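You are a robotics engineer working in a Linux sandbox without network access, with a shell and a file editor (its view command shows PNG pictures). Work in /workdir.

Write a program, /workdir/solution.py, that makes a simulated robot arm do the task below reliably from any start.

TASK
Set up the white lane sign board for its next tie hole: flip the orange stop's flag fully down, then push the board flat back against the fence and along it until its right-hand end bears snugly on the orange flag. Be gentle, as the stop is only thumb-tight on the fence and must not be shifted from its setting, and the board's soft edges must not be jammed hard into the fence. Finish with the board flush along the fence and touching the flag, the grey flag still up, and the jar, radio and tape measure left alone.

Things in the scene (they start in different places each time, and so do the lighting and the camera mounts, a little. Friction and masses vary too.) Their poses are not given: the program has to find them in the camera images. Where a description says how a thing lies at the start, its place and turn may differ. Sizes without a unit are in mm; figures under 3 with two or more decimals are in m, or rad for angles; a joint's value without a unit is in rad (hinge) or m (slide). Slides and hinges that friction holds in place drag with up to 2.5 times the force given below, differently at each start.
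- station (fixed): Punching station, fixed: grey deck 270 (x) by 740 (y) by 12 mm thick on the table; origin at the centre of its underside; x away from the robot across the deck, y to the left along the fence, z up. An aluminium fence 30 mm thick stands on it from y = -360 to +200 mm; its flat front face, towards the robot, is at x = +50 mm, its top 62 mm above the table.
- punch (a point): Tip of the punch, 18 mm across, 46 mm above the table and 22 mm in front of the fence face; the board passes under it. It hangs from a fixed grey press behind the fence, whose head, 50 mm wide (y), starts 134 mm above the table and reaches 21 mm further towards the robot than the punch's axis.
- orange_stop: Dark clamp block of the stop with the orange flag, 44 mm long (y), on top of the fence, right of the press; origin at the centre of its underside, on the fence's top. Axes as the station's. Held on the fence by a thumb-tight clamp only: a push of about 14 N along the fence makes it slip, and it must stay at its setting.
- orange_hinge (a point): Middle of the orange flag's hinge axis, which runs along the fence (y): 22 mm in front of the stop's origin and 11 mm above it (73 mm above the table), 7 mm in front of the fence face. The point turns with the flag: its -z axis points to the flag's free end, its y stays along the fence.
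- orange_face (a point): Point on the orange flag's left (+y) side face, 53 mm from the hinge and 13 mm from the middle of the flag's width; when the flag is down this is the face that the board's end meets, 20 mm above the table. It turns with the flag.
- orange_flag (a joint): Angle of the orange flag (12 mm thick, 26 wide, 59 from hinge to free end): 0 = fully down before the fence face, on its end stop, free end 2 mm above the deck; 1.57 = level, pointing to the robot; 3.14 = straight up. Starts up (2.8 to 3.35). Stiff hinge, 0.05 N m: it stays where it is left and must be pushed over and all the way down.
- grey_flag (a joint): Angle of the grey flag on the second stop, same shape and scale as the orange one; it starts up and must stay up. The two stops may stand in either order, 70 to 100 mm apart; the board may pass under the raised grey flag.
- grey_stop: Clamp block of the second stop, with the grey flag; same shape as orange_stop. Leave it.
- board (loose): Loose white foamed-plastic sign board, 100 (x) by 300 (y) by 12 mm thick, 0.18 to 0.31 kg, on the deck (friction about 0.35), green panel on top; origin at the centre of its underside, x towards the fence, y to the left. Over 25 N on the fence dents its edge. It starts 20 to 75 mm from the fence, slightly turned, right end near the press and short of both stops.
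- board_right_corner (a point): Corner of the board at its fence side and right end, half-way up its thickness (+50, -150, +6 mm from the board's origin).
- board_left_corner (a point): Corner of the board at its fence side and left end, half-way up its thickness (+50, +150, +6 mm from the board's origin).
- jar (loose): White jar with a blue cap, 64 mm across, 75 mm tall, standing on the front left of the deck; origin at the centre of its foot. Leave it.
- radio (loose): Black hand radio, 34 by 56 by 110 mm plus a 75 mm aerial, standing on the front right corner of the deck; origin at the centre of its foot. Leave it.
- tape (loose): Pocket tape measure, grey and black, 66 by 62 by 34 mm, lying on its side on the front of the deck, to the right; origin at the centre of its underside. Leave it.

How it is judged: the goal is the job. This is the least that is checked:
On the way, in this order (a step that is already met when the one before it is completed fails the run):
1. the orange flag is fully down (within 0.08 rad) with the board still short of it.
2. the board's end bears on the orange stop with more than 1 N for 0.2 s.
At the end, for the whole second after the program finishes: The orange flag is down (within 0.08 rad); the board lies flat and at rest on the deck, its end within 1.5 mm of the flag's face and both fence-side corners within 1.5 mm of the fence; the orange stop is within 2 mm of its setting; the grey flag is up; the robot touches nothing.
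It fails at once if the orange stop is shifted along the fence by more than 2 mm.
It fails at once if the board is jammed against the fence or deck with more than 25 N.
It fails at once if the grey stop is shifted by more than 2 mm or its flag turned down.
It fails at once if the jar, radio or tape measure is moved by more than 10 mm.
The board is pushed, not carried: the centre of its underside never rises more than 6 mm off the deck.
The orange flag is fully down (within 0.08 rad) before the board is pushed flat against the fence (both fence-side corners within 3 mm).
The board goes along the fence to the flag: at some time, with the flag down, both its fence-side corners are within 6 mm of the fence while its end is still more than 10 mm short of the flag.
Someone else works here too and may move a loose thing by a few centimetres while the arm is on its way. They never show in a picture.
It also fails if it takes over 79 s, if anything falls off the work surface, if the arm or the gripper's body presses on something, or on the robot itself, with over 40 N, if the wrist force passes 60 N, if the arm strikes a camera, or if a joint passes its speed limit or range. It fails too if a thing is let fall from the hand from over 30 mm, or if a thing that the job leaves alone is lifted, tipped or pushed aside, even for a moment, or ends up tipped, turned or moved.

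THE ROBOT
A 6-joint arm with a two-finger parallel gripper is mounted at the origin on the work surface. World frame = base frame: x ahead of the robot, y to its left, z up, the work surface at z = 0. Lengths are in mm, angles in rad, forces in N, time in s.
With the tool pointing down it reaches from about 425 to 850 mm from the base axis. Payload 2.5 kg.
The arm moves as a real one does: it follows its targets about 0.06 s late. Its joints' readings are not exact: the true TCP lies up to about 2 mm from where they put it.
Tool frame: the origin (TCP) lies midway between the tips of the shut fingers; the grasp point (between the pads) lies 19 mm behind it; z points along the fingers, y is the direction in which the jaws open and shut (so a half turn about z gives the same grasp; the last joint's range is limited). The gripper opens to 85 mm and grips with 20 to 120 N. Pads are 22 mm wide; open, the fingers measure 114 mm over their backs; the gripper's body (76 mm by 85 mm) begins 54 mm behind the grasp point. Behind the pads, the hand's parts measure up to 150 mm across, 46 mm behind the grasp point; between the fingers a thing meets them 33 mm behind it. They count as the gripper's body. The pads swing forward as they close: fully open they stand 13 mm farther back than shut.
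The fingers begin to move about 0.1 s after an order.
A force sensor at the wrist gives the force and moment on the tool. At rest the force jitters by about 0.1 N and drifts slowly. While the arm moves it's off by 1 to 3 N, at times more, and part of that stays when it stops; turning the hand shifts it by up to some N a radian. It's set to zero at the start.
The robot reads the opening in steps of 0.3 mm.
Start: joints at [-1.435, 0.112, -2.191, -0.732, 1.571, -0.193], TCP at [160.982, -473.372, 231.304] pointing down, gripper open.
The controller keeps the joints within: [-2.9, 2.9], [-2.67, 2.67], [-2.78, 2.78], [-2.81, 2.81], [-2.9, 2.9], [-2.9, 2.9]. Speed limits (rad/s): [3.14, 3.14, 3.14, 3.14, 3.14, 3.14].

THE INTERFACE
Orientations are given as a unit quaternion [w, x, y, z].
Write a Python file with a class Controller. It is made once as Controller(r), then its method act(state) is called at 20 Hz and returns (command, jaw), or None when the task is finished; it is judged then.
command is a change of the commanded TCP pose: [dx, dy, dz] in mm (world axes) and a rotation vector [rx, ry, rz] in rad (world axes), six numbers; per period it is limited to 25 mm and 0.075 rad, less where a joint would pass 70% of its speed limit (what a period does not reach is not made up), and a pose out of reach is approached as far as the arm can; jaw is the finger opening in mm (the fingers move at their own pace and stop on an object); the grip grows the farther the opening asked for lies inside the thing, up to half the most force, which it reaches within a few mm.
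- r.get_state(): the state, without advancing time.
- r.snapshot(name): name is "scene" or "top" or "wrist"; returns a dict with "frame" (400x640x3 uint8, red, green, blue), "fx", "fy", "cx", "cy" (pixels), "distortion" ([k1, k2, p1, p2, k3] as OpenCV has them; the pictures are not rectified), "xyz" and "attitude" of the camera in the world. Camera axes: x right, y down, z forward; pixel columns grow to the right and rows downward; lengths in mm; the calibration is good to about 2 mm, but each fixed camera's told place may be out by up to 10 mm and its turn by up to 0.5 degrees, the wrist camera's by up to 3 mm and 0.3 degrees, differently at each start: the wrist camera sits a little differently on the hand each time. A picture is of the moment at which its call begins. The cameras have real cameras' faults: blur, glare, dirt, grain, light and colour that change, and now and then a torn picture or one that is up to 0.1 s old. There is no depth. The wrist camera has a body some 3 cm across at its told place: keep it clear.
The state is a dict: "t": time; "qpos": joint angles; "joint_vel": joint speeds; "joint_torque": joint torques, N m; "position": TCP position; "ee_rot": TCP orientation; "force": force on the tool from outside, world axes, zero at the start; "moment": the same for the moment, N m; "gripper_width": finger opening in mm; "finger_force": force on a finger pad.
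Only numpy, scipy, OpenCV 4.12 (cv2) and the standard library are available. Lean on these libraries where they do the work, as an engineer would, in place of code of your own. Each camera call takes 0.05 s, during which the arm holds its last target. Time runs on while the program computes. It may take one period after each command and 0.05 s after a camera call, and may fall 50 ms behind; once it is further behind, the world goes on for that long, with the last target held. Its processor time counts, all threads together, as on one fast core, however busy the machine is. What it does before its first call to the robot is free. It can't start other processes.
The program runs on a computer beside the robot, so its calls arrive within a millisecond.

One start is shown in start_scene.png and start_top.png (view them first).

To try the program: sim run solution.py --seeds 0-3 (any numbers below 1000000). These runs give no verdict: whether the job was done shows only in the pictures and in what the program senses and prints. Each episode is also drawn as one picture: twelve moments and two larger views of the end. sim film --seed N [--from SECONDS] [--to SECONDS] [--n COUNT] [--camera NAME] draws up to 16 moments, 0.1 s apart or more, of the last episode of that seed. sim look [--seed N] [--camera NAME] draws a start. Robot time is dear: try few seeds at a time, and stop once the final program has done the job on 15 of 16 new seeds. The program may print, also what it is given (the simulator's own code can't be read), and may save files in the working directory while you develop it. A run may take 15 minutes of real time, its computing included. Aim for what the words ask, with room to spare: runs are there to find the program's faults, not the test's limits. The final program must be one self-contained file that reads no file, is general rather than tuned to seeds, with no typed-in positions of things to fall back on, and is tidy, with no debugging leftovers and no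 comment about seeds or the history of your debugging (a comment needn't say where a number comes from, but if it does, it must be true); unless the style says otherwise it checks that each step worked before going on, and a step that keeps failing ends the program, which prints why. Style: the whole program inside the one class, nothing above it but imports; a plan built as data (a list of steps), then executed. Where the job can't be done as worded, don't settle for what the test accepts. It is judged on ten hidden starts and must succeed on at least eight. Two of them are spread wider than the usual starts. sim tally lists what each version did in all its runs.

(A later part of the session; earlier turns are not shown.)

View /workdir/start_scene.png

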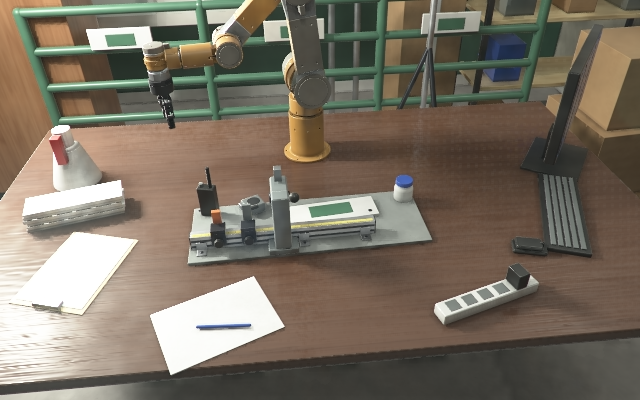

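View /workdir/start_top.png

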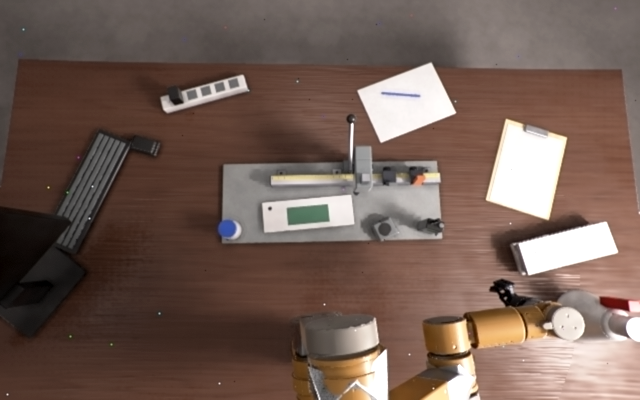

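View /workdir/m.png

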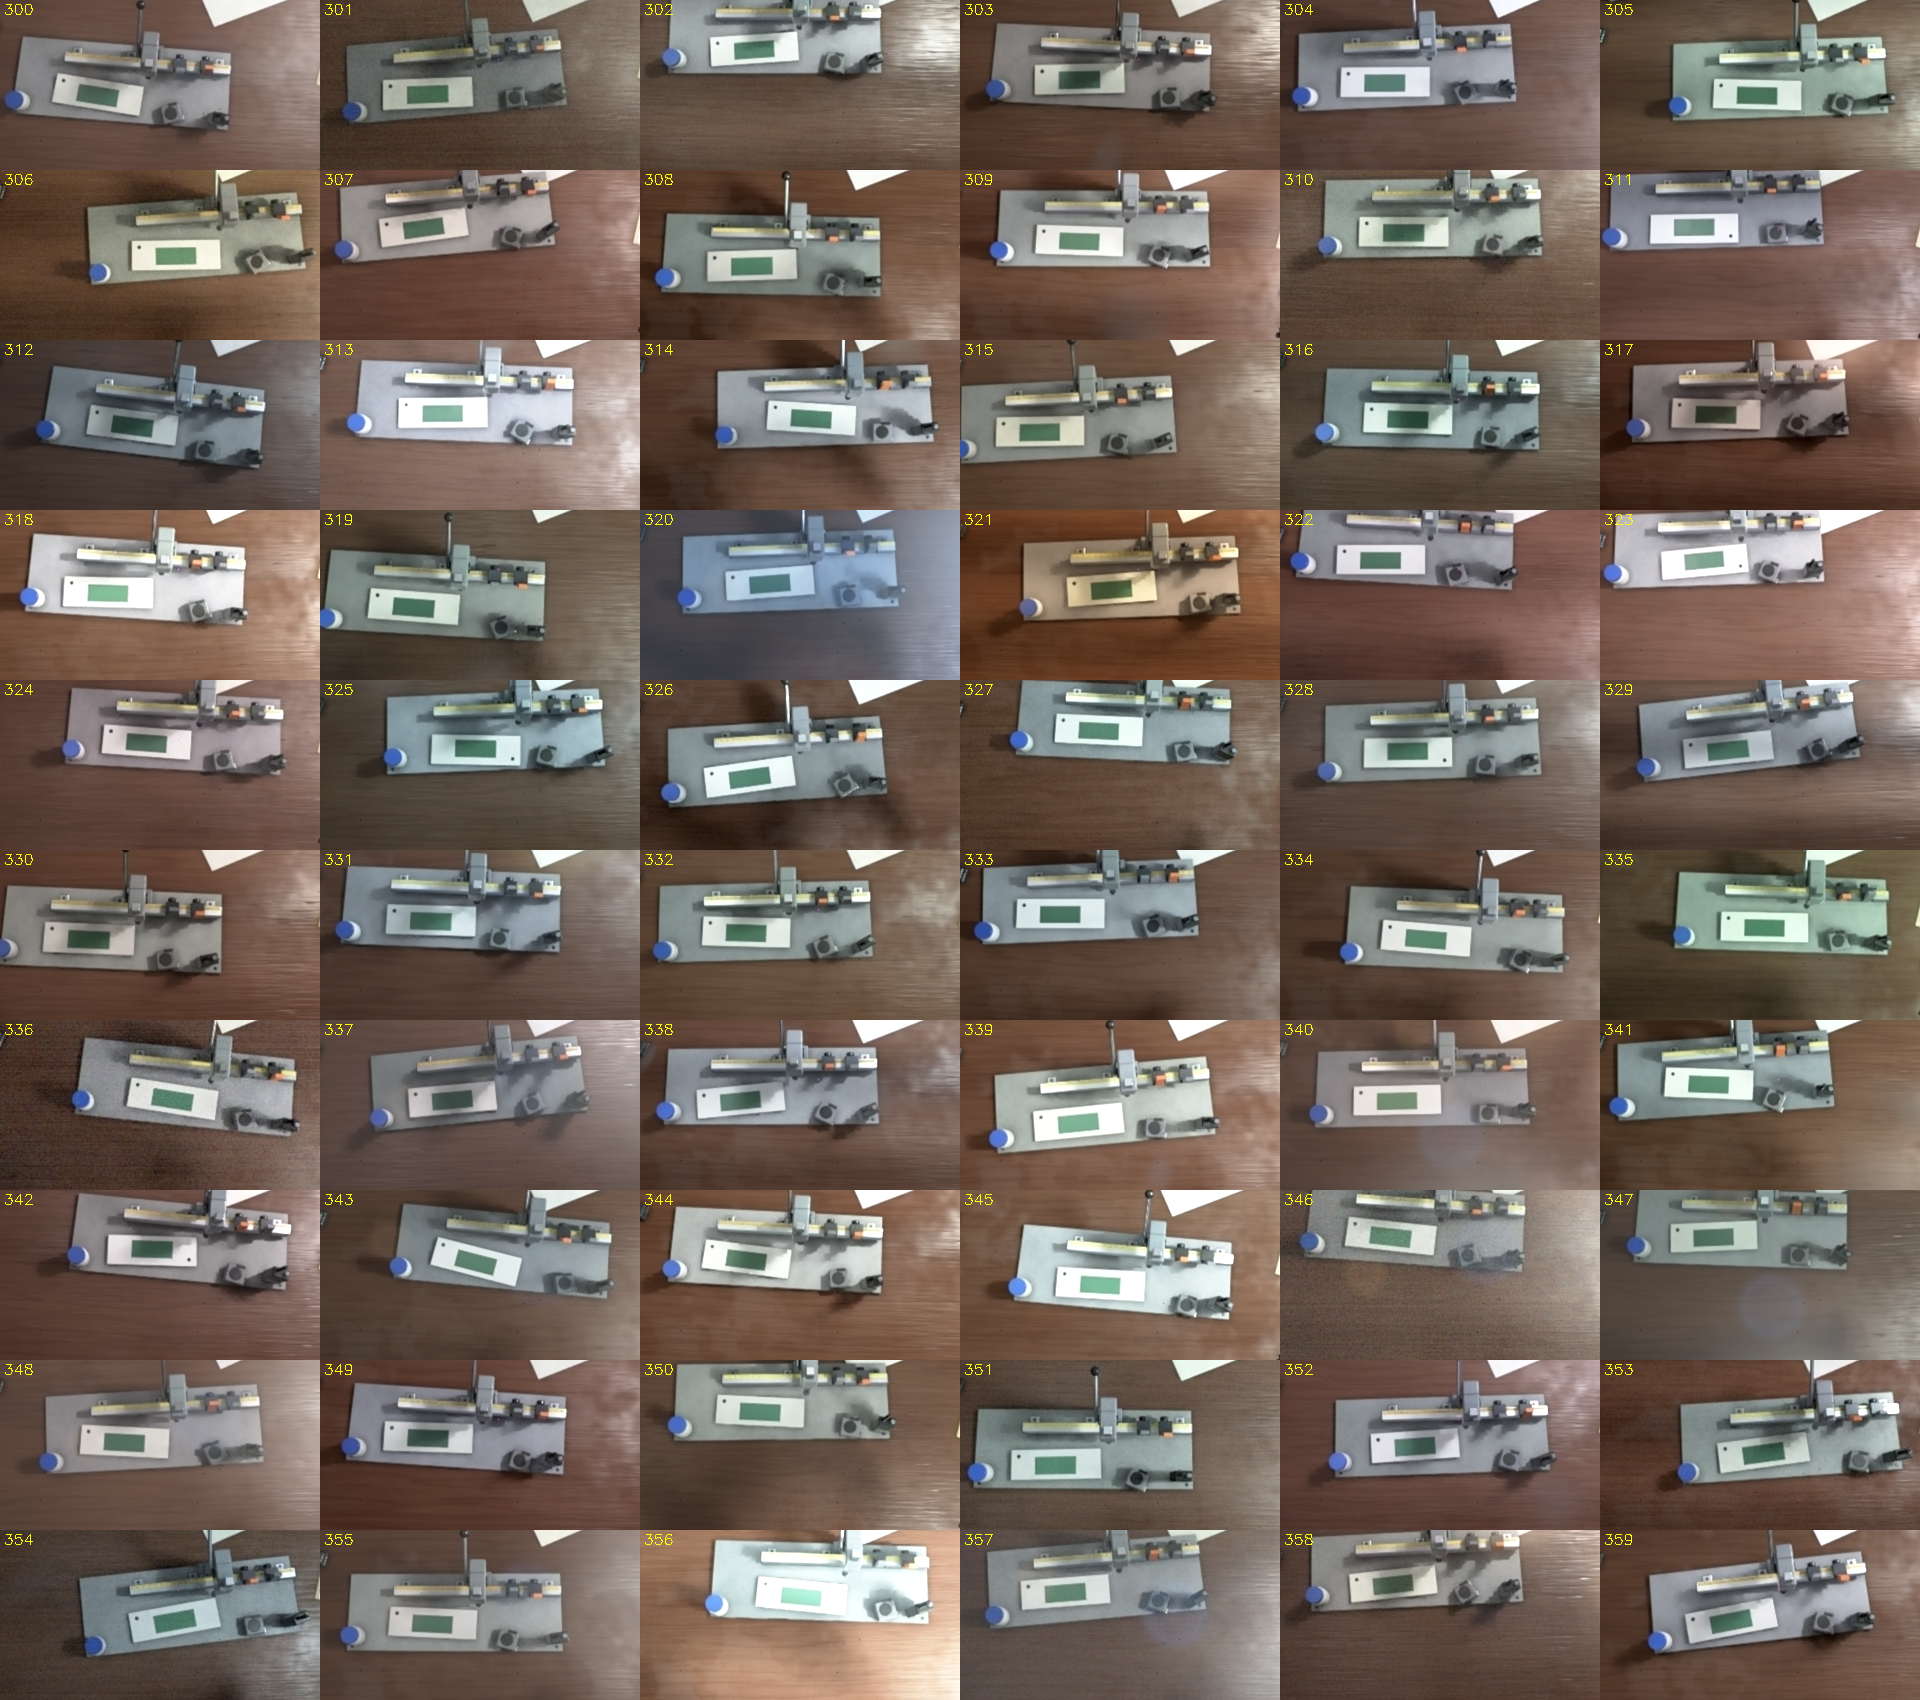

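```bash
cd /workdir; python3 - <<'E'
from ed import *
rep("x_range, y_range, most_yaw, cell):","x_range, y_range, yaws, cell):")
rep("        half_x, half_y = half_x + most_yaw * half_y, half_y + most_yaw * half_x\n","        slant = np.abs(np.sin(yaws)).max()\n        half_x, half_y = half_x + slant * half_y, half_y + slant * half_x\n")
rep("for yaw in np.arange(-most_yaw, most_yaw + 0.01, 0.02):","for yaw in yaws:")
rep("long_sides > 150.0","long_sides > 120.0")
rep("(-280.0, 280.0), 0.36, 4.0)","(-280.0, 280.0), np.linspace(-0.3, 0.3, 31), 4.0)")
between("    def _see_board(self","    def _see_fence",'''    def _see_board(self, shot, x_range=(-140.0, 0.0), y_range=(-170.0, 200.0), yaws=np.linspace(-0.3, 0.3, 31)):
        """The board's pose. It may lie either way round, which shows only in the panel's offset."""
        pose = self._find_outline(shot, self.BOARD_RECTANGLES, self.BOARD_Z, self.station,
                                  x_range, y_range, np.r_[yaws, yaws + np.pi], 2.0)
        return None if pose is None else np.append(pose[:2], np.arctan(np.tan(pose[2])))

    def _see_board_again(self, shot):
        """The board's pose if it still lies where it was last seen."""
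        x, y, yaw = self.board
        pose = self._see_board(shot, (x - 3.0, x + 3.0), (y - 6.0, y + 6.0), yaw + np.linspace(-0.02, 0.02, 3))
        if pose is None or np.any(np.abs(pose - self.board) > (self.MOVED / 2, self.MOVED, 0.04)):
            return None
        return pose

''')
between('        board = yield from self._measure("wrist", self._see_board, (1.5',"        yield from self._move(place, attitude, self.LANDING",'''        yield from self._measure("wrist", self._see_board_again, (1.5, 2.5, 0.015), "board where it last lay")
''')
rep('(3.0, 3.0, 0.01))','(3.0, 3.0, 0.01), "deck")')
rep('(1.5, 1.5, 0.006))','(1.5, 1.5, 0.006), "fence")')
rep('(1.5, 0.03))','(1.5, 0.03), "orange flag")')
rep('(0.7, 1.0, 0.003))','(0.7, 1.0, 0.003), "fence")')
rep('(0.7, 1.5, 0.004))','(0.7, 1.5, 0.004), "board")')
rep("camera, see, tolerance):","camera, see, tolerance, what):")
rep('f"no steady reading from the {camera} camera"','f"the {camera} camera did not find the {what}"')
t=open('dbg_tail.py').read().replace("see,tol):","see,tol,w):").replace("see2,tol)","see2,tol,w)")
open('dbg_tail.py','w').write(t)
save()
E
python3 - <<'E'
from t import *
rng=np.random.default_rng(0); miss=[]; n=0
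for f in sorted(glob.glob('d/run_*')):
    shots=pickle.load(open(f,'rb'))[1]; last=None; o=[]
    for tt,step,name,s,S,h,r in shots:
        if name!='_see_board': continue
        c=Controller(Rb()); c.station=S
        if step in('push to fence','slide to flag'):
            c.board=last; q=c._see_board_again(s); o.append('again %s'%(None if q is None else (q-last).round(1)[:2]))
            for a in np.arange(0,6.28,.785):
                for d in (20,35):
                    c.board=last+[d*np.cos(a),d*np.sin(a),0]; n+=1
                    if c._see_board_again(s) is not None: miss.append((f[6:11],step,round(a,1),d))
        else:
            t0=time.process_time(); last=c._see_board(s); o.append('%.2f'%(np.abs(last-r)*[1,1,150]).max())
    print(f[6:11],o)
print(n,'moved cases, missed',miss)
E
sim run dbg.py --seeds 114,343,321,356,320,341 | grep -v "^    [0-9]\|drawn"
```

```text
27455 ['0.00', 'again [2.1 0.2]', '0.00', 'again [ 0.4 -2.5]', '0.00']
28665 ['0.00', 'again [ 2.  -0.6]', '0.00', 'again [ 0.8 -3.2]', '0.00']
28942 ['0.00', 'again [ 0.8 -0.9]', '7.80', 'again None', '0.00']
29070 ['0.00', 'again [ 1.6 -0.4]', '0.00', 'again [ 0.  -0.7]', '0.02']
29202 ['0.00', 'again [1.3 0.1]', '0.00', 'again [-0. -1.]', '0.01']
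29266 ['0.00', 'again [ 1.6 -0.2]', '0.00', 'again [ 1.7 -0.2]', '0.00', 'again [-0.5 -0.8]', '0.00']
29628 ['0.00', 'again [ 1.9 -1.1]', '0.00', 'again [ 1.1 -2.9]', '0.04']
29661 ['0.00', 'again [ 0.8 -0.6]', '0.00', 'again [0.7 0. ]', '0.00']
29898 ['0.00', 'again [ 2.2 -1.1]', 'again [ 2.2 -1.1]', 'again [ 2.2 -1.1]', '0.00', 'again [-0.8 -2.4]', '0.01']
30048 ['0.07', 'again [ 0.2 -0.7]', '0.06', 'again [ 0.2 -0.7]', 'again [ 0.2 -0.7]', '0.07', 'again [ 0.2 -0.6]']
30194 ['0.00', 'again [1.2 0.5]', '0.01', 'again [ 0.1 -0.6]', '0.00']
30821 ['0.00', 'again [ 1.1 -0.3]', '0.00', 'again [1.3 0.6]', '0.00']
31004 ['0.00', 'again [1. 0.]', '0.00', 'again [-1.2 -0.7]', '0.00']
32046 ['0.00', 'again [ 2.  -0.6]', '0.00', 'again None', '0.00']
32453 ['0.00', 'again [0.5 0. ]', '8.12', 'again None', '0.00']
560 moved cases, missed [('27455', 'push to fence', np.float64(3.1), 35), ('27455', 'slide to flag', np.float64(0.0), 20), ('28665', 'slide to flag', np.float64(3.1), 20), ('29070', 'push to fence', np.float64(3.1), 20), ('29070', 'slide to flag', np.float64(0.0), 35), ('29202', 'push to fence', np.float64(3.1), 35), ('29266', 'slide to flag', np.float64(0.0), 20), ('29266', 'slide to flag', np.float64(0.0), 35), ('29266', 'slide to flag', np.float64(1.6), 20), ('29628', 'push to fence', np.float64(3.1), 20), ('29661', 'push to fence', np.float64(3.1), 35), ('29898', 'slide to flag', np.float64(0.0), 35), ('29898', 'slide to flag', np.float64(3.1), 35), ('30194', 'slide to flag', np.float64(0.0), 20), ('30821', 'slide to flag', np.float64(0.0), 20), ('31004', 'push to fence', np.float64(3.1), 20), ('31004', 'slide to flag', np.float64(0.0), 20), ('31004', 'slide to flag', np.float64(0.0), 35), ('32046', 'push to fence', np.float64(3.1), 20), ('32046', 'slide to flag', np.float64(0.0), 20), ('32046', 'slide to flag', np.float64(0.0), 35), ('32453', 'push to fence', np.float64(3.1), 35)]
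seed 114: ran (52.79 s, 1.44 s of it while the program computed)
  peaks (forces smoothed over 0.04 s; joint_speed as a share of its limit): {'wrist_N': 12.56, 'joint_speed': 0.41}
  printed:
         _see_deck [ 511.771 -120.9      0.042] 2 board0 [-54.347 104.659  -0.133]
         _see_fence [ 522.986 -120.363    0.042] 2 
         _see_flag [-177.924    2.913] 2 
         touch flag's end stop: at 0.7 base 2.8 peak 11.6 after 0.3
         _see_flag [-177.391   -0.01 ] 2 
         _see_board [-54.179 115.52   -0.134] 2 gaps [74.636 34.617] flag 130.4
         _see_board_again [-53.97  114.838  -0.134] 2 
         touch fence: at 1.3 base 0.8 peak 7.4 after 0.7
         _see_board [  0.156 122.816  -0.002] 2 gaps [ 0.103 -0.414] flag 137.7
         _see_board_again [  0.776 124.531  -0.003] 2 
         touch flag: at 3.2 base 1.2 peak 5.9 after 0.6
         _see_board [ -0.048 -15.52   -0.001] 2 gaps [ 0.13  -0.034] flag -0.7
    done: flag at -0.01 rad, board against it, corners [ 0.1 -0. ] mm from the fence
    q3 range -2.66 -1.52 slide F [-2.9 -0.9 -1. ] [0.8 5.5 2. ]
    log 30048
seed 343: ran (51.28 s, 1.52 s of it while the program computed)
  peaks (forces smoothed over 0.04 s; joint_speed as a share of its limit): {'wrist_N': 11.25, 'joint_speed': 0.46}
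  printed:
         _see_deck [526.533 -65.399  -0.079] 2 board0 [-50.825  88.563  -0.158]
         _see_fence [543.342 -66.816  -0.078] 2 
         _see_flag [-197.302    2.906] 2 
         touch flag's end stop: at 1.1 base 1.7 peak 10.6 after 0.2
         _see_flag [-196.271   -0.012] 2 
         _see_board [-50.816  89.081  -0.16 ] 2 gaps [75.384 27.528] flag 123.4
         _see_board_again [-50.216  89.713  -0.159] 2 
         touch fence: at -0.3 base 0.7 peak 7.4 after -0.1
         _see_board [ 0.618 97.855 -0.002] 2 gaps [-0.386 -0.851] flag 132.1
         _see_board_again [ 0.966 98.236 -0.003] 2 
         touch flag: at 0.5 base 1.5 peak 5.7 after 0.4
         _see_board [  0.387 -32.846  -0.001] 2 gaps [-0.262 -0.512] flag 1.4
    done: flag at -0.01 rad, board against it, corners [-0.3 -0.5] mm from the fence
    q3 range -2.62 -1.58 slide F [-2.  -1.2 -1.3] [0.8 5.6 1.6]
    log 28709
seed 321: ran (68.38 s, 3.43 s of it while the program computed)
  peaks (forces smoothed over 0.04 s; joint_speed as a share of its limit): {'wrist_N': 12.43, 'joint_speed': 0.44}
  printed:
         _see_deck [478.765 -13.476   0.037] 2 board0 [-37.228  66.119   0.042]
         _see_fence [490.263 -13.398   0.042] 2 
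         _see_flag [-276.185    3.064] 2 
         touch flag's end stop: at -2.8 base 3.5 peak 12.1 after 0.4
         _see_flag [-274.851   -0.004] 2 
         _see_board [-37.456  65.758   0.043] 2 gaps [31.106 43.897] flag 178.9
         _see_board_again [-36.464  64.962   0.042] 2 
         touch fence: at -0.7 base 0.9 peak 7.7 after 0.3
         _see_board [-8.019 63.363  0.003] 3 gaps [7.536 8.502] flag 176.5
    step 'check at fence' failed: the corners are [7.5 8.5] mm off the fence
         _see_board [ 0.042 63.244  0.001] 2 gaps [-0.234  0.149] flag 176.4
         _see_board_again [ 0.982 62.738  0.001] 2 
         touch fence: at -0.6 base 0.3 peak 6.7 after 0.7
         _see_board [-8.183 63.243  0.001] 2 gaps [8.015 8.351] flag 176.4
    step 'check at fence' failed: the corners are [8.  8.4] mm off the fence
         _see_board [-8.238 63.505  0.001] 3 gaps [8.141 8.336] flag 176.7
         _see_board_again [None, None, None, None, None, None]
    step 'push to fence' failed: the wrist camera did not find the board where it last lay
         _see_board [-8.34  63.408 -0.   ] 2 gaps [8.404 8.275] flag 176.6
         _see_board_again [None, None, None, None, None, None]
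    step 'push to fence' failed: the wrist camera did not find the board where it last lay
         _see_board [-8.267 63.228  0.001] 2 gaps [8.168 8.366] flag 176.4
         _see_board_again [None, None, None, None, None, None]
    step 'push to fence' failed: the wrist camera did not find the board where it last lay
    stopped at step 'push to fence' after 3 failure(s): the wrist camera did not find the board where it last lay
    q3 range -2.66 -1.63 slide F [0 0 0] [0 0 0]
    log 30105
seed 356: ran (54.25 s, 1.45 s of it while the program computed)
  peaks (forces smoothed over 0.04 s; joint_speed as a share of its limit): {'wrist_N': 13.06, 'joint_speed': 0.39}
  printed:
         _see_deck [562.349 -69.238  -0.039] 2 board0 [-58.25   65.969  -0.068]
         _see_flag [-289.237    2.936] 2 
         touch flag's end stop: at 3.0 base 3.2 peak 12.3 after 0.3
         _see_flag [-287.737   -0.016] 2 
         _see_board [-56.568  55.263  -0.067] 2 gaps [66.652 46.705] flag 181.5
         _see_board_again [-54.512  55.619  -0.066] 2 
         touch fence: at 2.2 base 0.9 peak 7.5 after -0.2
         _see_board [-0.351 59.071  0.   ] 2 gaps [0.346 0.357] flag 185.3
         _see_board_again [ 0.177 55.939 -0.004] 2 
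         touch flag: at 3.0 base 1.5 peak 5.8 after 0.5
         _see_board [  -0.354 -130.823    0.001] 2 gaps [0.222 0.486] flag -4.6
    done: flag at -0.02 rad, board against it, corners [0.2 0.5] mm from the fence
    q3 range -2.58 -1.3 slide F [-2.1 -1.5 -1.2] [1.  5.7 2.1]
    log 28255
seed 320: ran (50.14 s, 1.54 s of it while the program computed)
  peaks (forces smoothed over 0.04 s; joint_speed as a share of its limit): {'wrist_N': 10.68, 'joint_speed': 0.52}
  printed:
         _see_deck [506.771  54.937   0.033] 2 board0 [-40.318  67.853   0.042]
         _see_fence [514.024  55.389   0.03 ] 2 
         _see_flag [-194.984    2.929] 2 
         touch flag's end stop: at -0.8 base 1.8 peak 10.7 after 0.4
         _see_flag [-192.982   -0.004] 2 
         _see_board [-40.984  71.638   0.042] 2 gaps [34.758 47.297] flag 103.6
         _see_board_again [-38.668  71.33    0.042] 2 
         touch fence: at -0.1 base 1.0 peak 7.5 after -0.3
         _see_board [-0.177 69.214  0.001] 2 gaps [0.021 0.332] flag 101.1
         _see_board_again [ 0.46  69.024 -0.003] 2 
         touch flag: at 1.5 base 1.1 peak 5.8 after 0.4
         _see_board [ -0.144 -30.344   0.   ] 2 gaps [0.075 0.213] flag 1.6
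    done: flag at -0.00 rad, board against it, corners [0.1 0.2] mm from the fence
    q3 range -2.63 -1.78 slide F [-2.1 -1.  -0.7] [1.2 5.6 1.6]
    log 30919
seed 341: ran (51.26 s, 1.51 s of it while the program computed)
  peaks (forces smoothed over 0.04 s; joint_speed as a share of its limit): {'wrist_N': 12.69, 'joint_speed': 0.51}
  printed:
         _see_deck [543.281 137.098   0.079] 2 board0 [-29.087  51.238  -0.104]
         _see_fence [535.009 136.309   0.081] 2 
         _see_flag [-194.383    3.316] 2 
         touch flag's end stop: at 3.0 base 3.5 peak 12.4 after 0.2
         _see_flag [-193.796    0.023] 2 
         _see_fence [538.869 136.435   0.084] 2 
         _see_board [-29.895  50.305  -0.107] 2 gaps [46.134 14.223] flag 81.6
         _see_board_again [-28.153  50.953  -0.107] 2 
         touch fence: at -1.3 base 0.8 peak 7.2 after 0.0
         _see_board [-0.488 55.52  -0.001] 2 gaps [0.657 0.32 ] flag 86.8
         _see_board_again [-1.7   52.271 -0.012] 2 
         touch flag: at 1.3 base 1.6 peak 6.2 after 0.4
         _see_board [ -0.764 -34.264  -0.002] 2 gaps [1.023 0.505] flag -3.0
    done: flag at 0.02 rad, board against it, corners [1.  0.5] mm from the fence
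    q3 range -2.48 -1.65 slide F [-2.4 -1.  -0.6] [0.7 5.8 1.6]
    log 31563
6 run
```

```bash
cd /workdir; python3 - <<'E'
from ed import *
between("    def _see_board(self","    def _see_fence",'''    def _see_board(self, shot):
        """The board's pose, its yaw including the half turn if it lies the other way round."""
        yaws = np.add.outer(self.board_turns, np.linspace(-0.3, 0.3, 31)).ravel()
        return self._find_outline(shot, self.BOARD_RECTANGLES, self.BOARD_Z, self.station,
                                  (-140.0, 0.0), (-170.0, 200.0), yaws, 2.0)

''')
rep('''        yield from self._measure("wrist", self._see_board_again, (1.5, 2.5, 0.015), "board where it last lay")
''','''        board = yield from self._measure_board((1.5, 2.5, 0.015))
        if np.any(np.abs(board - self.board) > (self.MOVED / 2, self.MOVED, 0.04)):
            raise RuntimeError("the board has been moved")
''')
rep('self._measure("wrist", self._see_board, (0.7, 1.5, 0.004), "board")','self._measure_board((0.7, 1.5, 0.004))')
rep('''    def _land(self''','''    def _measure_board(self, tolerance):
        """The board's pose. Which way round it lies is settled at the first look, with all its edges in view."""
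        pose = yield from self._measure("wrist", self._see_board, tolerance, "board")
        self.board_turns = [np.pi * round(pose[2] / np.pi)]
        return pose - [0.0, 0.0, self.board_turns[0]]

    def _land(self''')
rep("        self.plan = [","        self.board_turns = [0.0, np.pi]         # the ways round that it may lie\n        self.plan = [")
rep("(centre x, half x, half y, +1 if lighter than its surround, else -1).","(centre x, half x, half y, weight: negative if darker than its surround).")
rep("(-4.0, 30.0, 70.0, -1)]","(-4.0, 30.0, 70.0, -2)]")
between('        """Points along the rect',"    def _find_outline",'''        """Points along the rectangles' sides, their normals towards the lighter side, and their weights."""
        points, normals = [], []
        for (centre, half_x, half_y, weight), side in itertools.product(rectangles, (-1, 1)):
            for y in np.arange(spacing - half_y, half_y - spacing / 2, spacing):
                points.append((centre + side * half_x, y, 0.0))
                normals.append((-side * weight, 0.0, 0.0))
            for x in np.arange(spacing - half_x, half_x - spacing / 2, spacing):
                points.append((centre + x, side * half_y, 0.0))
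                normals.append((0.0, -side * weight, 0.0))
        return np.array(points), np.sign(normals), np.linalg.norm(normals, axis=1, keepdims=True)

''')
rep("points, normals = self._outline(","points, normals, weights = self._outline(")
rep("= self._placed((0, 0, yaw), normals)[:, :2]","= weights * self._placed((0, 0, yaw), normals)[:, :2]")
save()
E
python3 - <<'E'
from t import *
ns={}; exec(open('solution.py').read().replace("            if score > best:","            self.sc.append(score)\n            if score > best:"),ns)
for f in sorted(glob.glob('d/run_*')):
    shots=pickle.load(open(f,'rb'))[1]; last=None; o=[]; c=ns['Controller'](Rb())
    for tt,step,name,s,S,h,r in shots:
        if not name.startswith('_see_board'): continue
        c.station=S; c.sc=[]; q=c._see_board(s)
        if q is None: o.append('NONE'); continue
        if len(c.board_turns)==2: o.append('turn %d %.0f/%.0f'%(q[2]>1,max(c.sc[:31]),max(c.sc[31:])))
        c.board_turns=[np.pi*round(q[2]/np.pi)]; q=q-[0,0,c.board_turns[0]]
        if step in('push to fence','slide to flag'): o.append('h%s'%((q-last)*[1,1,150]).round(1))
        else: last=q; o.append('x%.1f'%q[0])
    print(f[6:11],*o)
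E
```

```text
27455 turn 0 579/368 x-46.7 h[ 2.1  0.2 -0. ] x-0.3 h[ 0.4 -2.5 -0.4] x-0.0
28255 turn 0 578/377 x-56.6 h[2.1 0.4 0.2] x-0.4 h[ 0.5 -3.1 -0.6] x-0.3
28665 turn 0 557/363 x-40.9 h[ 2.  -0.6  0. ] x-0.3 h[ 0.7 -3.2 -0.3] x-0.3
28709 turn 0 590/383 x-50.8 h[0.6 0.6 0.1] x0.6 h[ 0.4  0.3 -0.2] x0.4
28942 turn 0 578/346 x-36.1 h[ 0.8 -0.9 -0. ] x0.5 h[1.  1.  0.2] x0.6
29070 turn 0 591/372 x-49.1 h[ 1.6 -0.4 -0.1] x-0.5 h[ 0.  -0.7  0.5] x-0.4
29202 turn 0 583/361 x-43.7 h[1.3 0.1 0.1] x0.7 h[-0.  -1.  -0.2] x0.4
29266 turn 0 591/376 x-49.4 h[ 1.6 -0.2  0.1] x-49.3 h[ 1.7 -0.2  0.1] x0.2 h[-0.5 -0.8  0.1] x0.2
29628 turn 0 527/335 x-56.1 h[ 1.9 -1.1 -0.2] x-0.2 h[ 1.  -2.9  0.4] x-0.1
29661 turn 0 591/374 x-38.1 h[ 0.8 -0.6 -0. ] x0.5 h[ 0.7  0.  -0.1] x0.4
29898 turn 0 597/360 x-49.3 h[ 2.2 -1.1  0.1] NONE h[ 2.2 -1.1  0.1] x-0.5 h[-0.8 -2.4 -0.1] x-0.5
30048 turn 1 386/594 x-54.2 h[ 0.2 -0.7  0. ] x0.2 h[ 0.6  1.7 -0.3] x-0.1
30105 turn 0 591/394 x-37.4 h[ 1.  -0.8 -0.1] x0.0 x0.0 x0.1 h[ 0.9 -0.5 -0.1] x0.1 x0.0 x-0.0 h[ 0.8 -0.8 -0.1] h[ 0.9 -0.8 -0.1] h[ 0.9 -0.8 -0.1] h[ 0.8 -0.8 -0.1] h[ 0.8 -0.8  0. ] h[ 0.9 -0.8 -0.1] x0.0 h[ 0.9 -0.7 -0.1] h[ 0.8 -0.7 -0. ] h[ 0.8 -0.7 -0.1] h[ 0.9 -0.7 -0.1] h[ 0.9 -0.7 -0.1] h[ 0.9 -0.7 -0.1] x0.0 h[ 1.  -0.5 -0.1] h[ 1.  -0.5 -0.1] h[ 0.9 -0.6 -0. ] h[ 1.1 -0.5 -0.1] h[ 1.  -0.5 -0.1] h[ 1.  -0.5 -0.1]
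30194 turn 0 562/361 x-40.1 h[1.2 0.5 0. ] x0.1 h[ 0.1 -0.6 -0.3] x-0.2
30821 turn 0 588/357 x-37.4 h[ 1.1 -0.3  0. ] x0.9 h[ 1.3  0.6 -0.2] x0.6
30919 turn 0 589/360 x-41.0 h[ 2.3 -0.3  0.1] x-0.1 h[ 0.6 -0.2 -0.6] x-0.2
31004 turn 0 571/353 x-53.3 h[ 1.  0. -0.] x0.3 h[-1.2 -0.7 -0.4] x0.2
31563 turn 0 581/385 x-29.9 h[ 1.8  0.6 -0.2] x-0.5 h[-1.3 -3.2 -2. ] x-0.9
32046 turn 0 574/371 x-32.1 h[ 2.  -0.6  0.2] x0.1 h[ 0.2 -2.5  0.2] x0.2
32453 turn 0 570/369 x-34.0 h[0.5 0.  0.1] x1.0 h[ 1.1  2.3 -0.1] x1.4
```

```bash
cd /workdir; sim run solution.py --seeds 321,323 | grep -v drawn; sim run solution.py --seeds 400-403 | grep -v drawn;  sim run solution.py --seeds 404-407 | grep -v drawn
```

```text
seed 321: ran (50.53 s, 1.18 s of it while the program computed)
  peaks (forces smoothed over 0.04 s; joint_speed as a share of its limit): {'wrist_N': 12.37, 'joint_speed': 0.44}
  printed:
    done: flag at -0.01 rad, board against it, corners [-0.3  0. ] mm from the fence
seed 323: ran (52.3 s, 1.25 s of it while the program computed)
  peaks (forces smoothed over 0.04 s; joint_speed as a share of its limit): {'wrist_N': 12.52, 'joint_speed': 0.46}
  printed:
    done: flag at -0.04 rad, board against it, corners [-0.8 -0.8] mm from the fence
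2 run
seed 400: ran (52.73 s, 1.27 s of it while the program computed)
  peaks (forces smoothed over 0.04 s; joint_speed as a share of its limit): {'wrist_N': 11.51, 'joint_speed': 0.49}
  printed:
    done: flag at -0.00 rad, board against it, corners [0.1 0.1] mm from the fence
seed 401: ran (51.18 s, 1.32 s of it while the program computed)
  peaks (forces smoothed over 0.04 s; joint_speed as a share of its limit): {'wrist_N': 11.06, 'joint_speed': 0.47}
  printed:
    done: flag at -0.01 rad, board against it, corners [0.2 0.6] mm from the fence
seed 402: ran (54.18 s, 1.28 s of it while the program computed)
  peaks (forces smoothed over 0.04 s; joint_speed as a share of its limit): {'wrist_N': 12.04, 'joint_speed': 0.59}
  printed:
    done: flag at -0.06 rad, board against it, corners [-1.3 -0.9] mm from the fence
seed 403: ran (52.78 s, 1.28 s of it while the program computed)
  peaks (forces smoothed over 0.04 s; joint_speed as a share of its limit): {'wrist_N': 13.22, 'joint_speed': 0.46}
  printed:
    done: flag at -0.03 rad, board against it, corners [-0.9 -0.8] mm from the fence
4 run
seed 404: ran (52.43 s, 1.33 s of it while the program computed)
  peaks (forces smoothed over 0.04 s; joint_speed as a share of its limit): {'wrist_N': 12.94, 'joint_speed': 0.53}
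  printed:
    done: flag at -0.01 rad, board against it, corners [0.  0.2] mm from the fence
seed 405: ran (51.96 s, 1.26 s of it while the program computed)
  peaks (forces smoothed over 0.04 s; joint_speed as a share of its limit): {'wrist_N': 12.42, 'joint_speed': 0.45}
  printed:
    done: flag at -0.00 rad, board against it, corners [-0.   0.1] mm from the fence
seed 406: ran (52.11 s, 1.31 s of it while the program computed)
  peaks (forces smoothed over 0.04 s; joint_speed as a share of its limit): {'wrist_N': 12.71, 'joint_speed': 0.44}
  printed:
    done: flag at -0.01 rad, board against it, corners [-0.8 -0.4] mm from the fence
seed 407: ran (51.03 s, 1.28 s of it while the program computed)
  peaks (forces smoothed over 0.04 s; joint_speed as a share of its limit): {'wrist_N': 11.88, 'joint_speed': 0.52}
  printed:
    done: flag at -0.00 rad, board against it, corners [ 0.1 -0.3] mm from the fence
4 run
```

```bash
cd /workdir; sim run solution.py --seeds 408-411 | grep -v drawn;  sim run solution.py --seeds 412-415 | grep -v drawn
for s in $(seq 400 415); do p=$(sim film --seed $s --from 0 --to 79 --n 2 --camera scene | awk '{print $2}'); cp $p d/ba_$s.png; done
python3 - <<'E'
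import cv2,numpy as np,glob
rows=[];ends=[]
for s in range(400,416):
    im=cv2.imread(f'd/ba_{s}.png'); a,b=im[170:340,120:470],im[170:340,720:1070]
    d=cv2.absdiff(cv2.GaussianBlur(a,(0,0),1),cv2.GaussianBlur(b,(0,0),1)); b=b.copy(); cv2.putText(b,str(s),(3,14),0,.5,(0,255,255)); rows.append(np.hstack([b,cv2.multiply(d,(3,3,3,3))]))
    e=cv2.imread(glob.glob(f'pics/film_*_{s}.png')[-1])[675+120:675+290,600+230:600+470]; e=cv2.resize(e,None,fx=2,fy=2,interpolation=2); cv2.putText(e,str(s),(3,18),0,.6,(0,255,255)); ends.append(e)
cv2.imwrite('m2.png',cv2.resize(np.vstack([np.hstack(rows[i:i+2]) for i in range(0,16,2)]),None,fx=1.3,fy=1.3))
cv2.imwrite('m.png',np.vstack([np.hstack(ends[i:i+4]) for i in range(0,16,4)]))
E
sim tally | tail -30
```

View /workdir/m2.png

View /workdir/m.png

```text
seed 408: ran (52.7 s, 1.25 s of it while the program computed)
  peaks (forces smoothed over 0.04 s; joint_speed as a share of its limit): {'wrist_N': 11.11, 'joint_speed': 0.58}
  printed:
    done: flag at -0.12 rad, board against it, corners [-0.7  0.3] mm from the fence
seed 409: ran (54.24 s, 1.24 s of it while the program computed)
  peaks (forces smoothed over 0.04 s; joint_speed as a share of its limit): {'wrist_N': 13.28, 'joint_speed': 0.38}
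  printed:
    done: flag at -0.03 rad, board against it, corners [-0.8 -0.2] mm from the fence
seed 410: ran (51.76 s, 1.21 s of it while the program computed)
  peaks (forces smoothed over 0.04 s; joint_speed as a share of its limit): {'wrist_N': 11.05, 'joint_speed': 0.47}
  printed:
    done: flag at -0.00 rad, board against it, corners [-0.8 -0.6] mm from the fence
seed 411: ran (54.02 s, 1.27 s of it while the program computed)
  peaks (forces smoothed over 0.04 s; joint_speed as a share of its limit): {'wrist_N': 11.56, 'joint_speed': 0.47}
  printed:
    done: flag at -0.04 rad, board against it, corners [0.5 0.8] mm from the fence
4 run
seed 412: ran (52.38 s, 1.27 s of it while the program computed)
  peaks (forces smoothed over 0.04 s; joint_speed as a share of its limit): {'wrist_N': 11.69, 'joint_speed': 0.48}
  printed:
    done: flag at -0.02 rad, board against it, corners [-0.3 -0. ] mm from the fence
seed 413: ran (52.65 s, 1.25 s of it while the program computed)
  peaks (forces smoothed over 0.04 s; joint_speed as a share of its limit): {'wrist_N': 11.57, 'joint_speed': 0.41}
  printed:
    done: flag at -0.15 rad, board against it, corners [-0.4 -0.2] mm from the fence
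seed 414: ran (51.05 s, 1.3 s of it while the program computed)
  peaks (forces smoothed over 0.04 s; joint_speed as a share of its limit): {'wrist_N': 11.02, 'joint_speed': 0.45}
  printed:
    done: flag at -0.02 rad, board against it, corners [ 0.2 -0.1] mm from the fence
seed 415: ran (52.21 s, 1.31 s of it while the program computed)
  peaks (forces smoothed over 0.04 s; joint_speed as a share of its limit): {'wrist_N': 13.5, 'joint_speed': 0.41}
  printed:
    done: flag at -0.03 rad, board against it, corners [-1.8 -1.3] mm from the fence
4 run
versions 1-2: 4 runs
version 3, dbg.py: 1 runs, on seeds 0; peak wrist force 11 N, highest fall 0 mm, largest shift of a thing to be left alone 0 mm
version 4, dbg.py: 4 runs, on seeds 1-2,5-6; peak wrist force 13 N, highest fall 0 mm, largest shift of a thing to be left alone 0 mm
version 5, dbg.py: 4 runs, on seeds 1,3-4,7; peak wrist force 13 N, highest fall 0 mm, largest shift of a thing to be left alone 0 mm
version 6, insp.py: 2 runs, on seeds 3,7; peak wrist force 12 N, highest fall 0 mm, largest shift of a thing to be left alone 0 mm
version 7, stale.py: 1 runs, on seeds 8; peak wrist force 12 N, highest fall 0 mm, largest shift of a thing to be left alone 0 mm
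version 8, dbg.py: 4 runs, on seeds 9-12; peak wrist force 13 N, highest fall 0 mm, largest shift of a thing to be left alone 0 mm
version 9, solution.py: 16 runs, on seeds 100-115; peak wrist force 13 N, highest fall 0 mm, largest shift of a thing to be left alone 0 mm
version 10, dbg.py: 2 runs, on seeds 102,114; peak wrist force 12 N, highest fall 0 mm, largest shift of a thing to be left alone 0 mm
version 11, solution.py: 9 runs, on seeds 114,200-207; peak wrist force 14 N, highest fall 0 mm, largest shift of a thing to be left alone 0 mm
version 12, dbg.py: 1 runs, on seeds 114; peak wrist force 13 N, highest fall 0 mm, largest shift of a thing to be left alone 0 mm
version 13, dbg.py: 6 runs, on seeds 114,320-321,341,343,356; peak wrist force 13 N, highest fall 0 mm, largest shift of a thing to be left alone 0 mm
version 14, solution.py as it stands: 18 runs, on seeds 321,323,400-415; peak wrist force 14 N, highest fall 0 mm, largest shift of a thing to be left alone 0 mm
```

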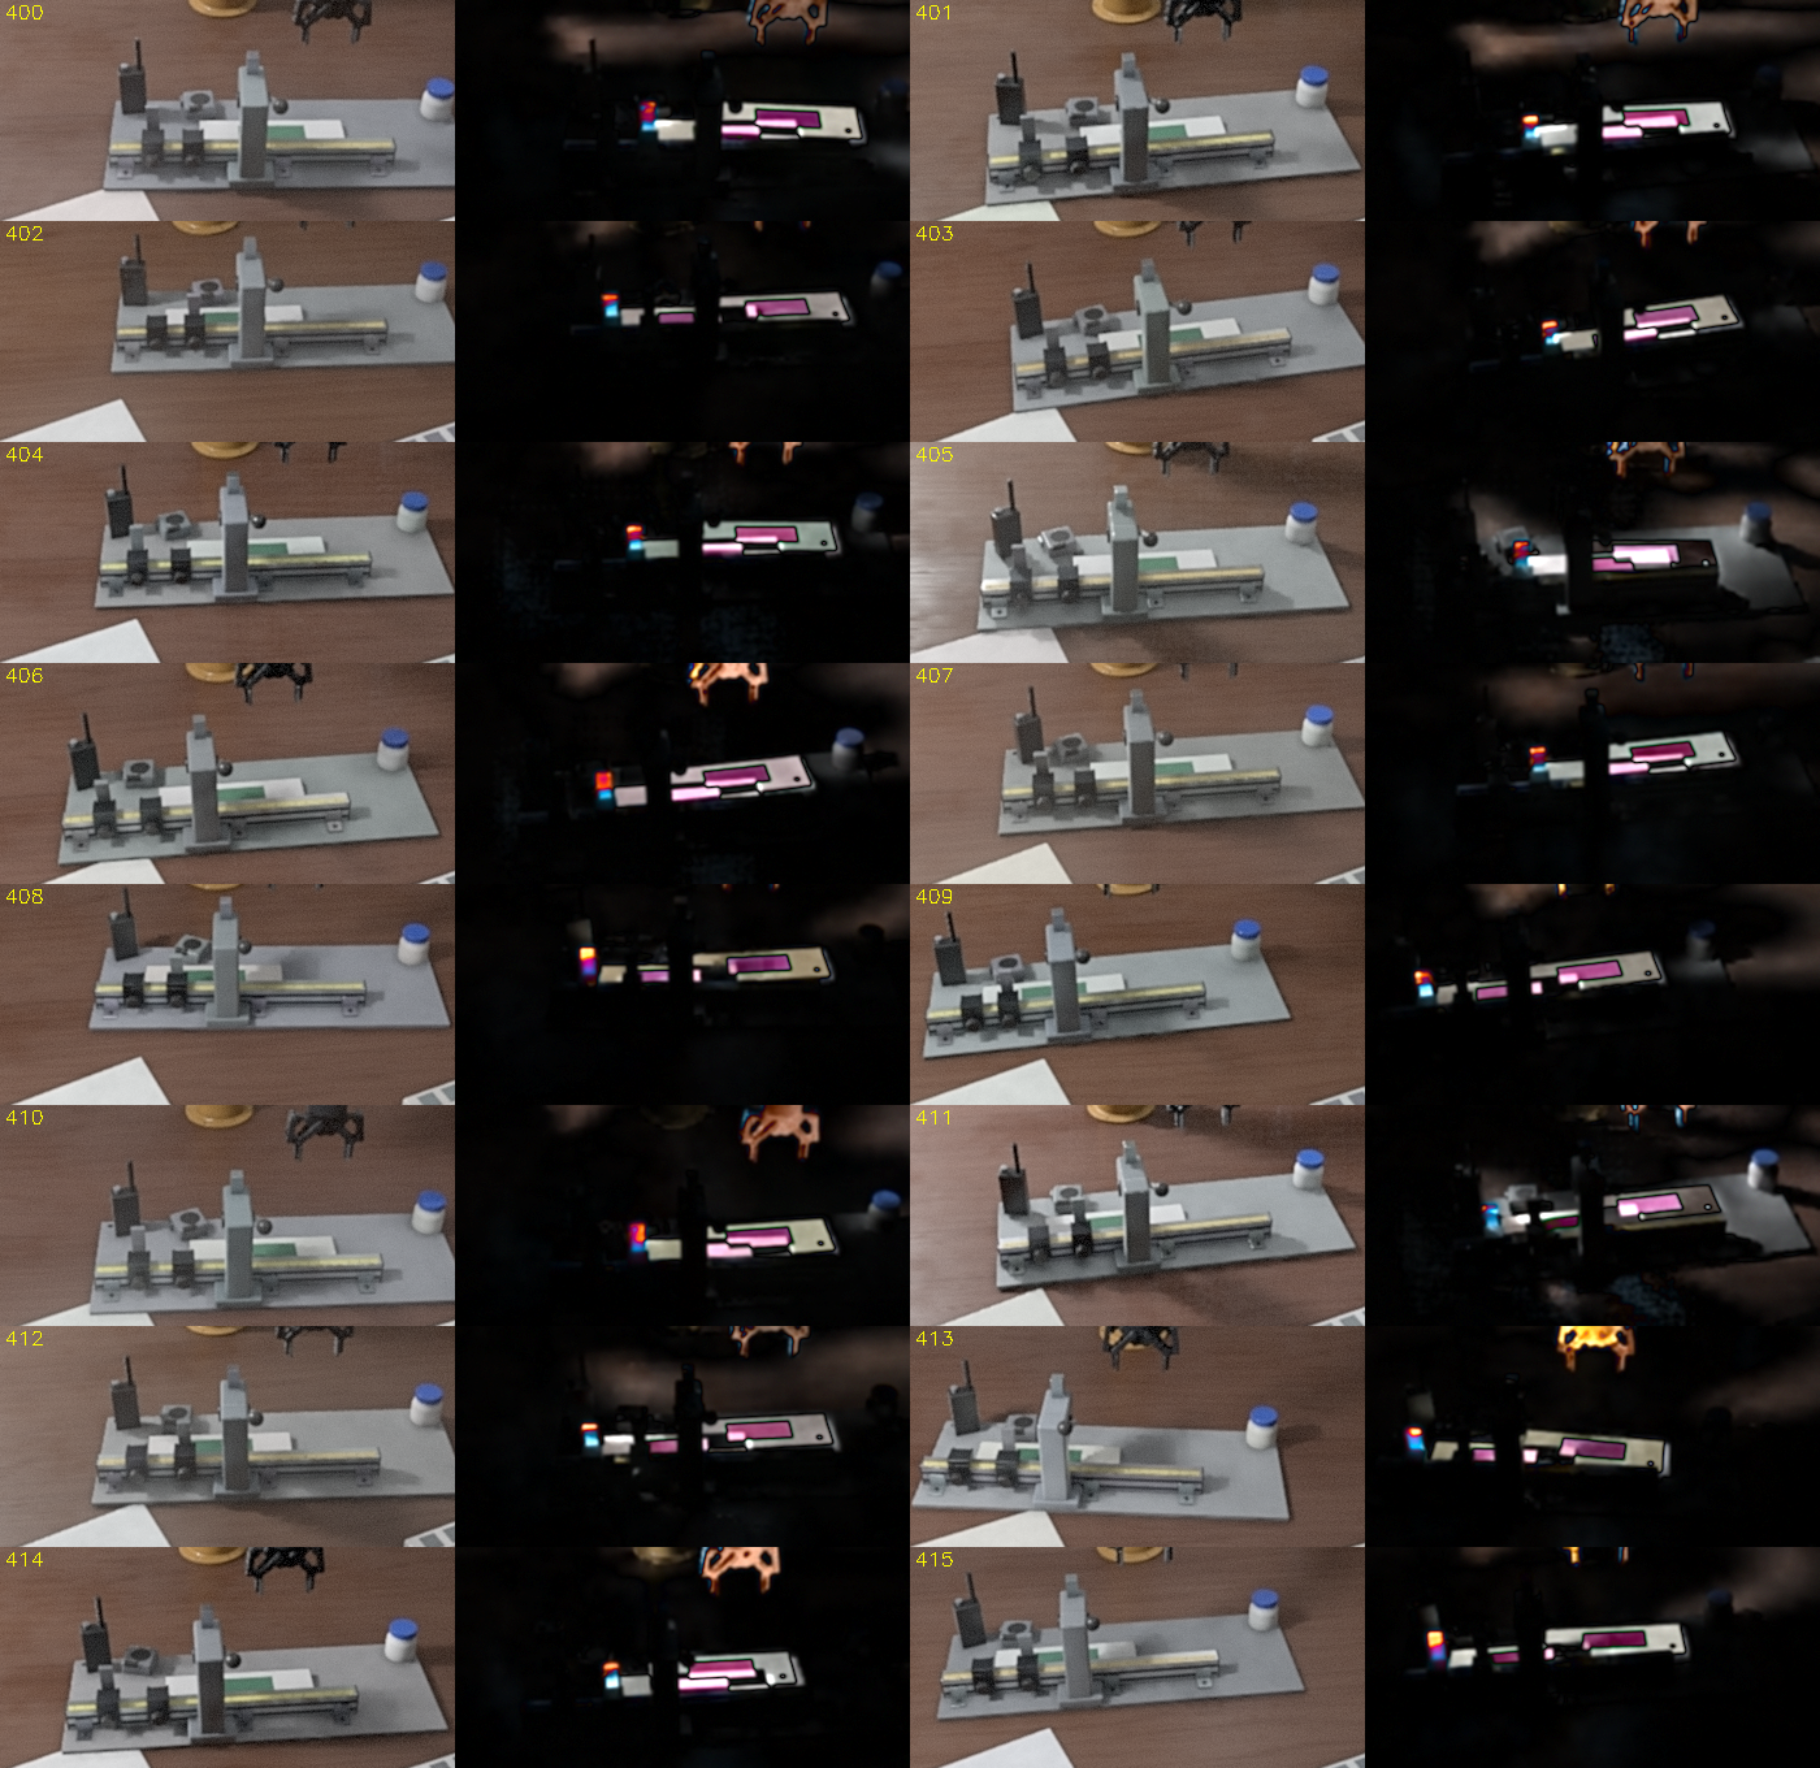

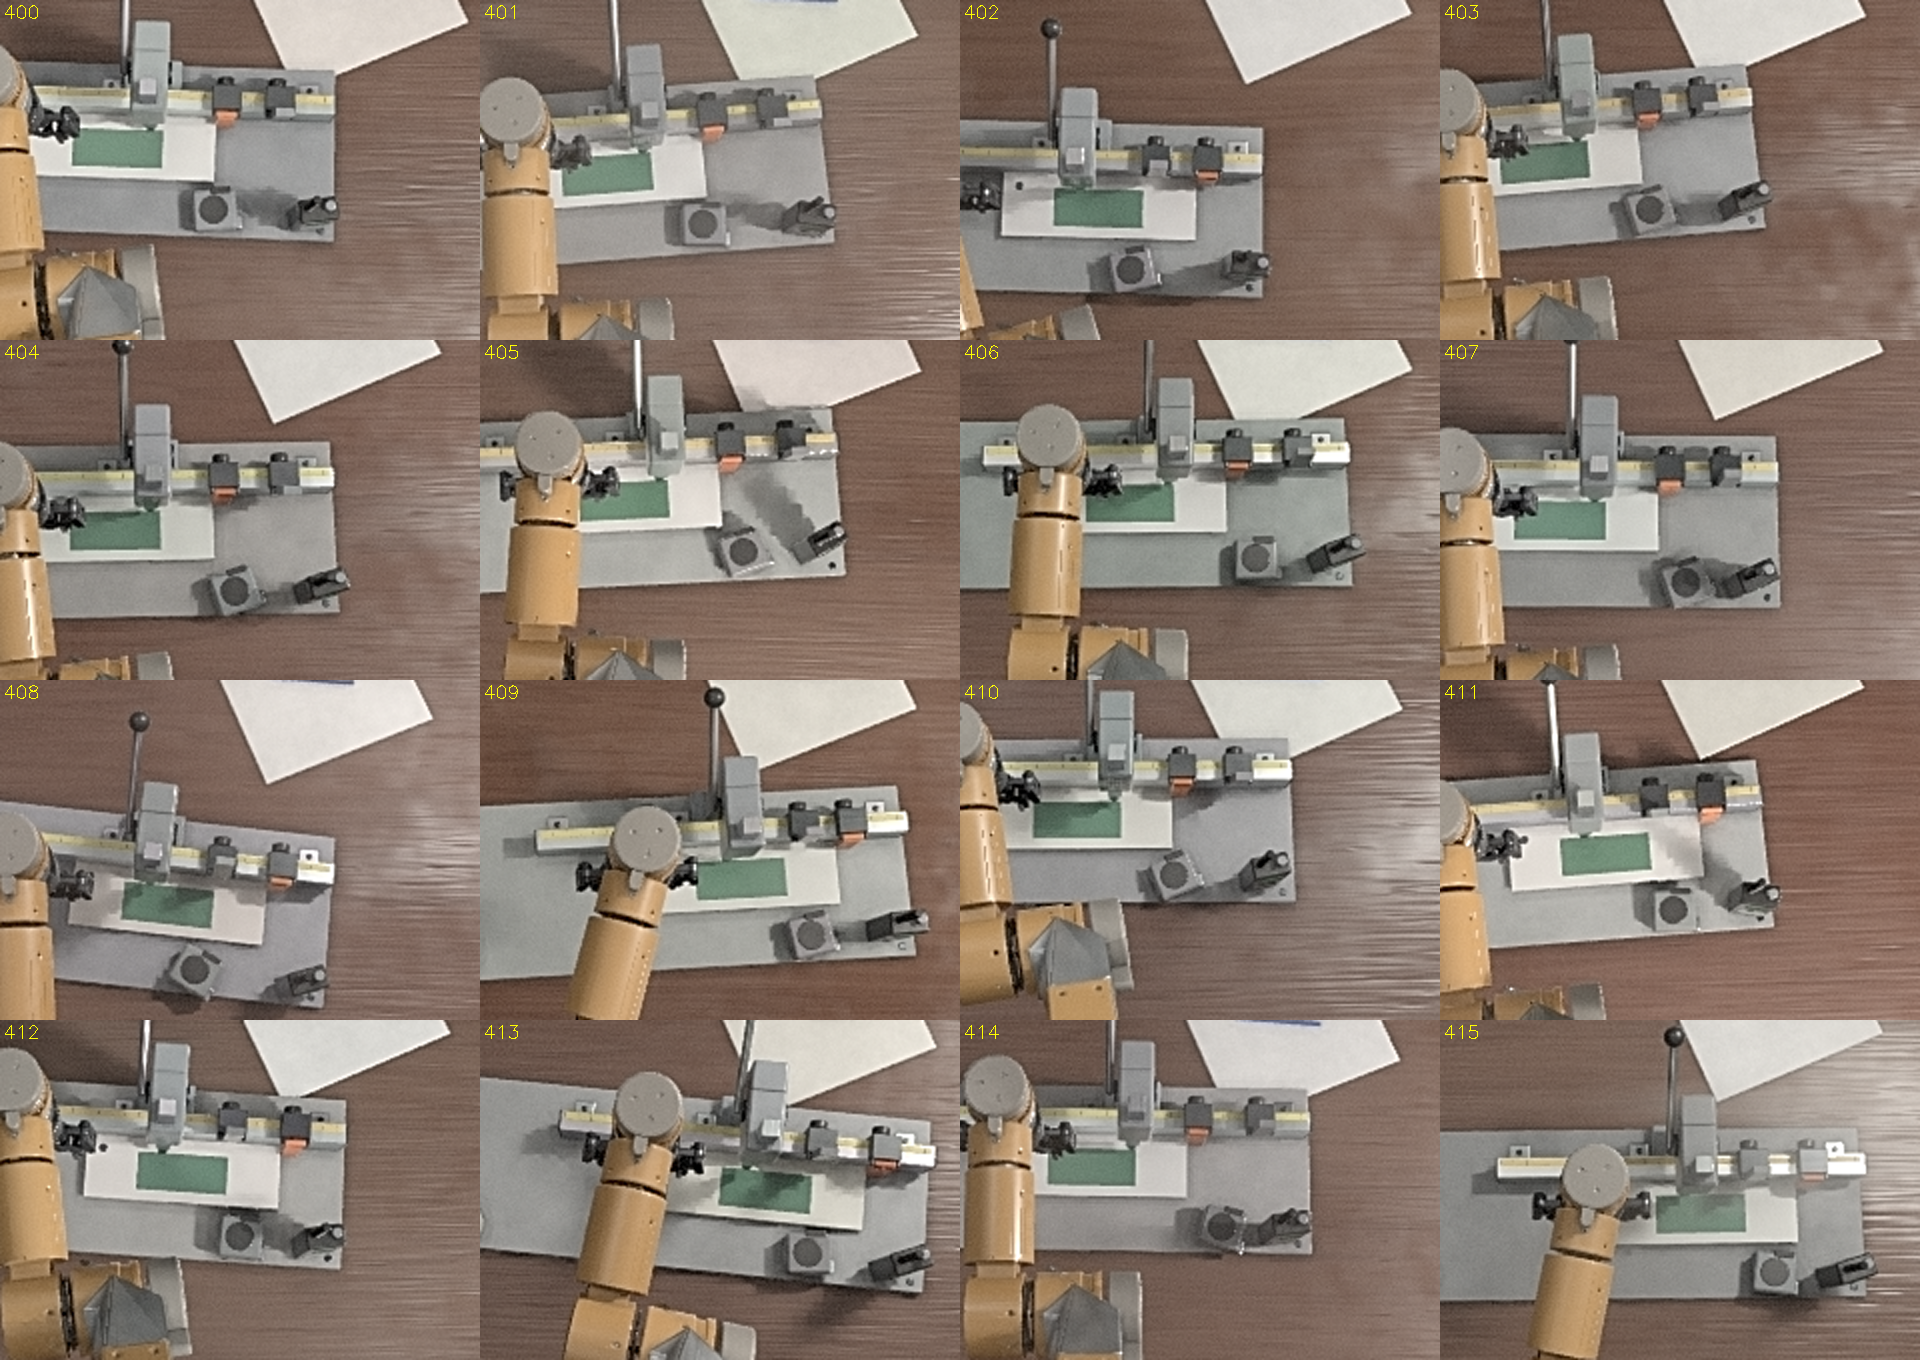

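```bash
cd /workdir; rm -rf d __pycache__ e0.py e1.py u.py t.py t2.py pl.py fl.py ed.py dbg*.py insp*.py stale*.py m.png m2.png; ls; grep -n -i "seed\|debug\|open(\|pickle" solution.py; python3 - <<'E'
import re
s=open('solution.py').read()
print([n for n in set(re.findall(r'\b[A-Z][A-Z_]{3,}\b|def (?:_\w+)',s)) if s.count(n.replace('def ',''))<2])
E
sim tally | tail -1
```

```text
pics
solution.py
start_scene.png
start_top.png
['TM_CCORR', 'INTER_LINEAR', 'MORPH_OPEN', 'def __init__']
version 14, solution.py as it stands: 18 runs, on seeds 321,323,400-415; peak wrist force 14 N, highest fall 0 mm, largest shift of a thing to be left alone 0 mm
```

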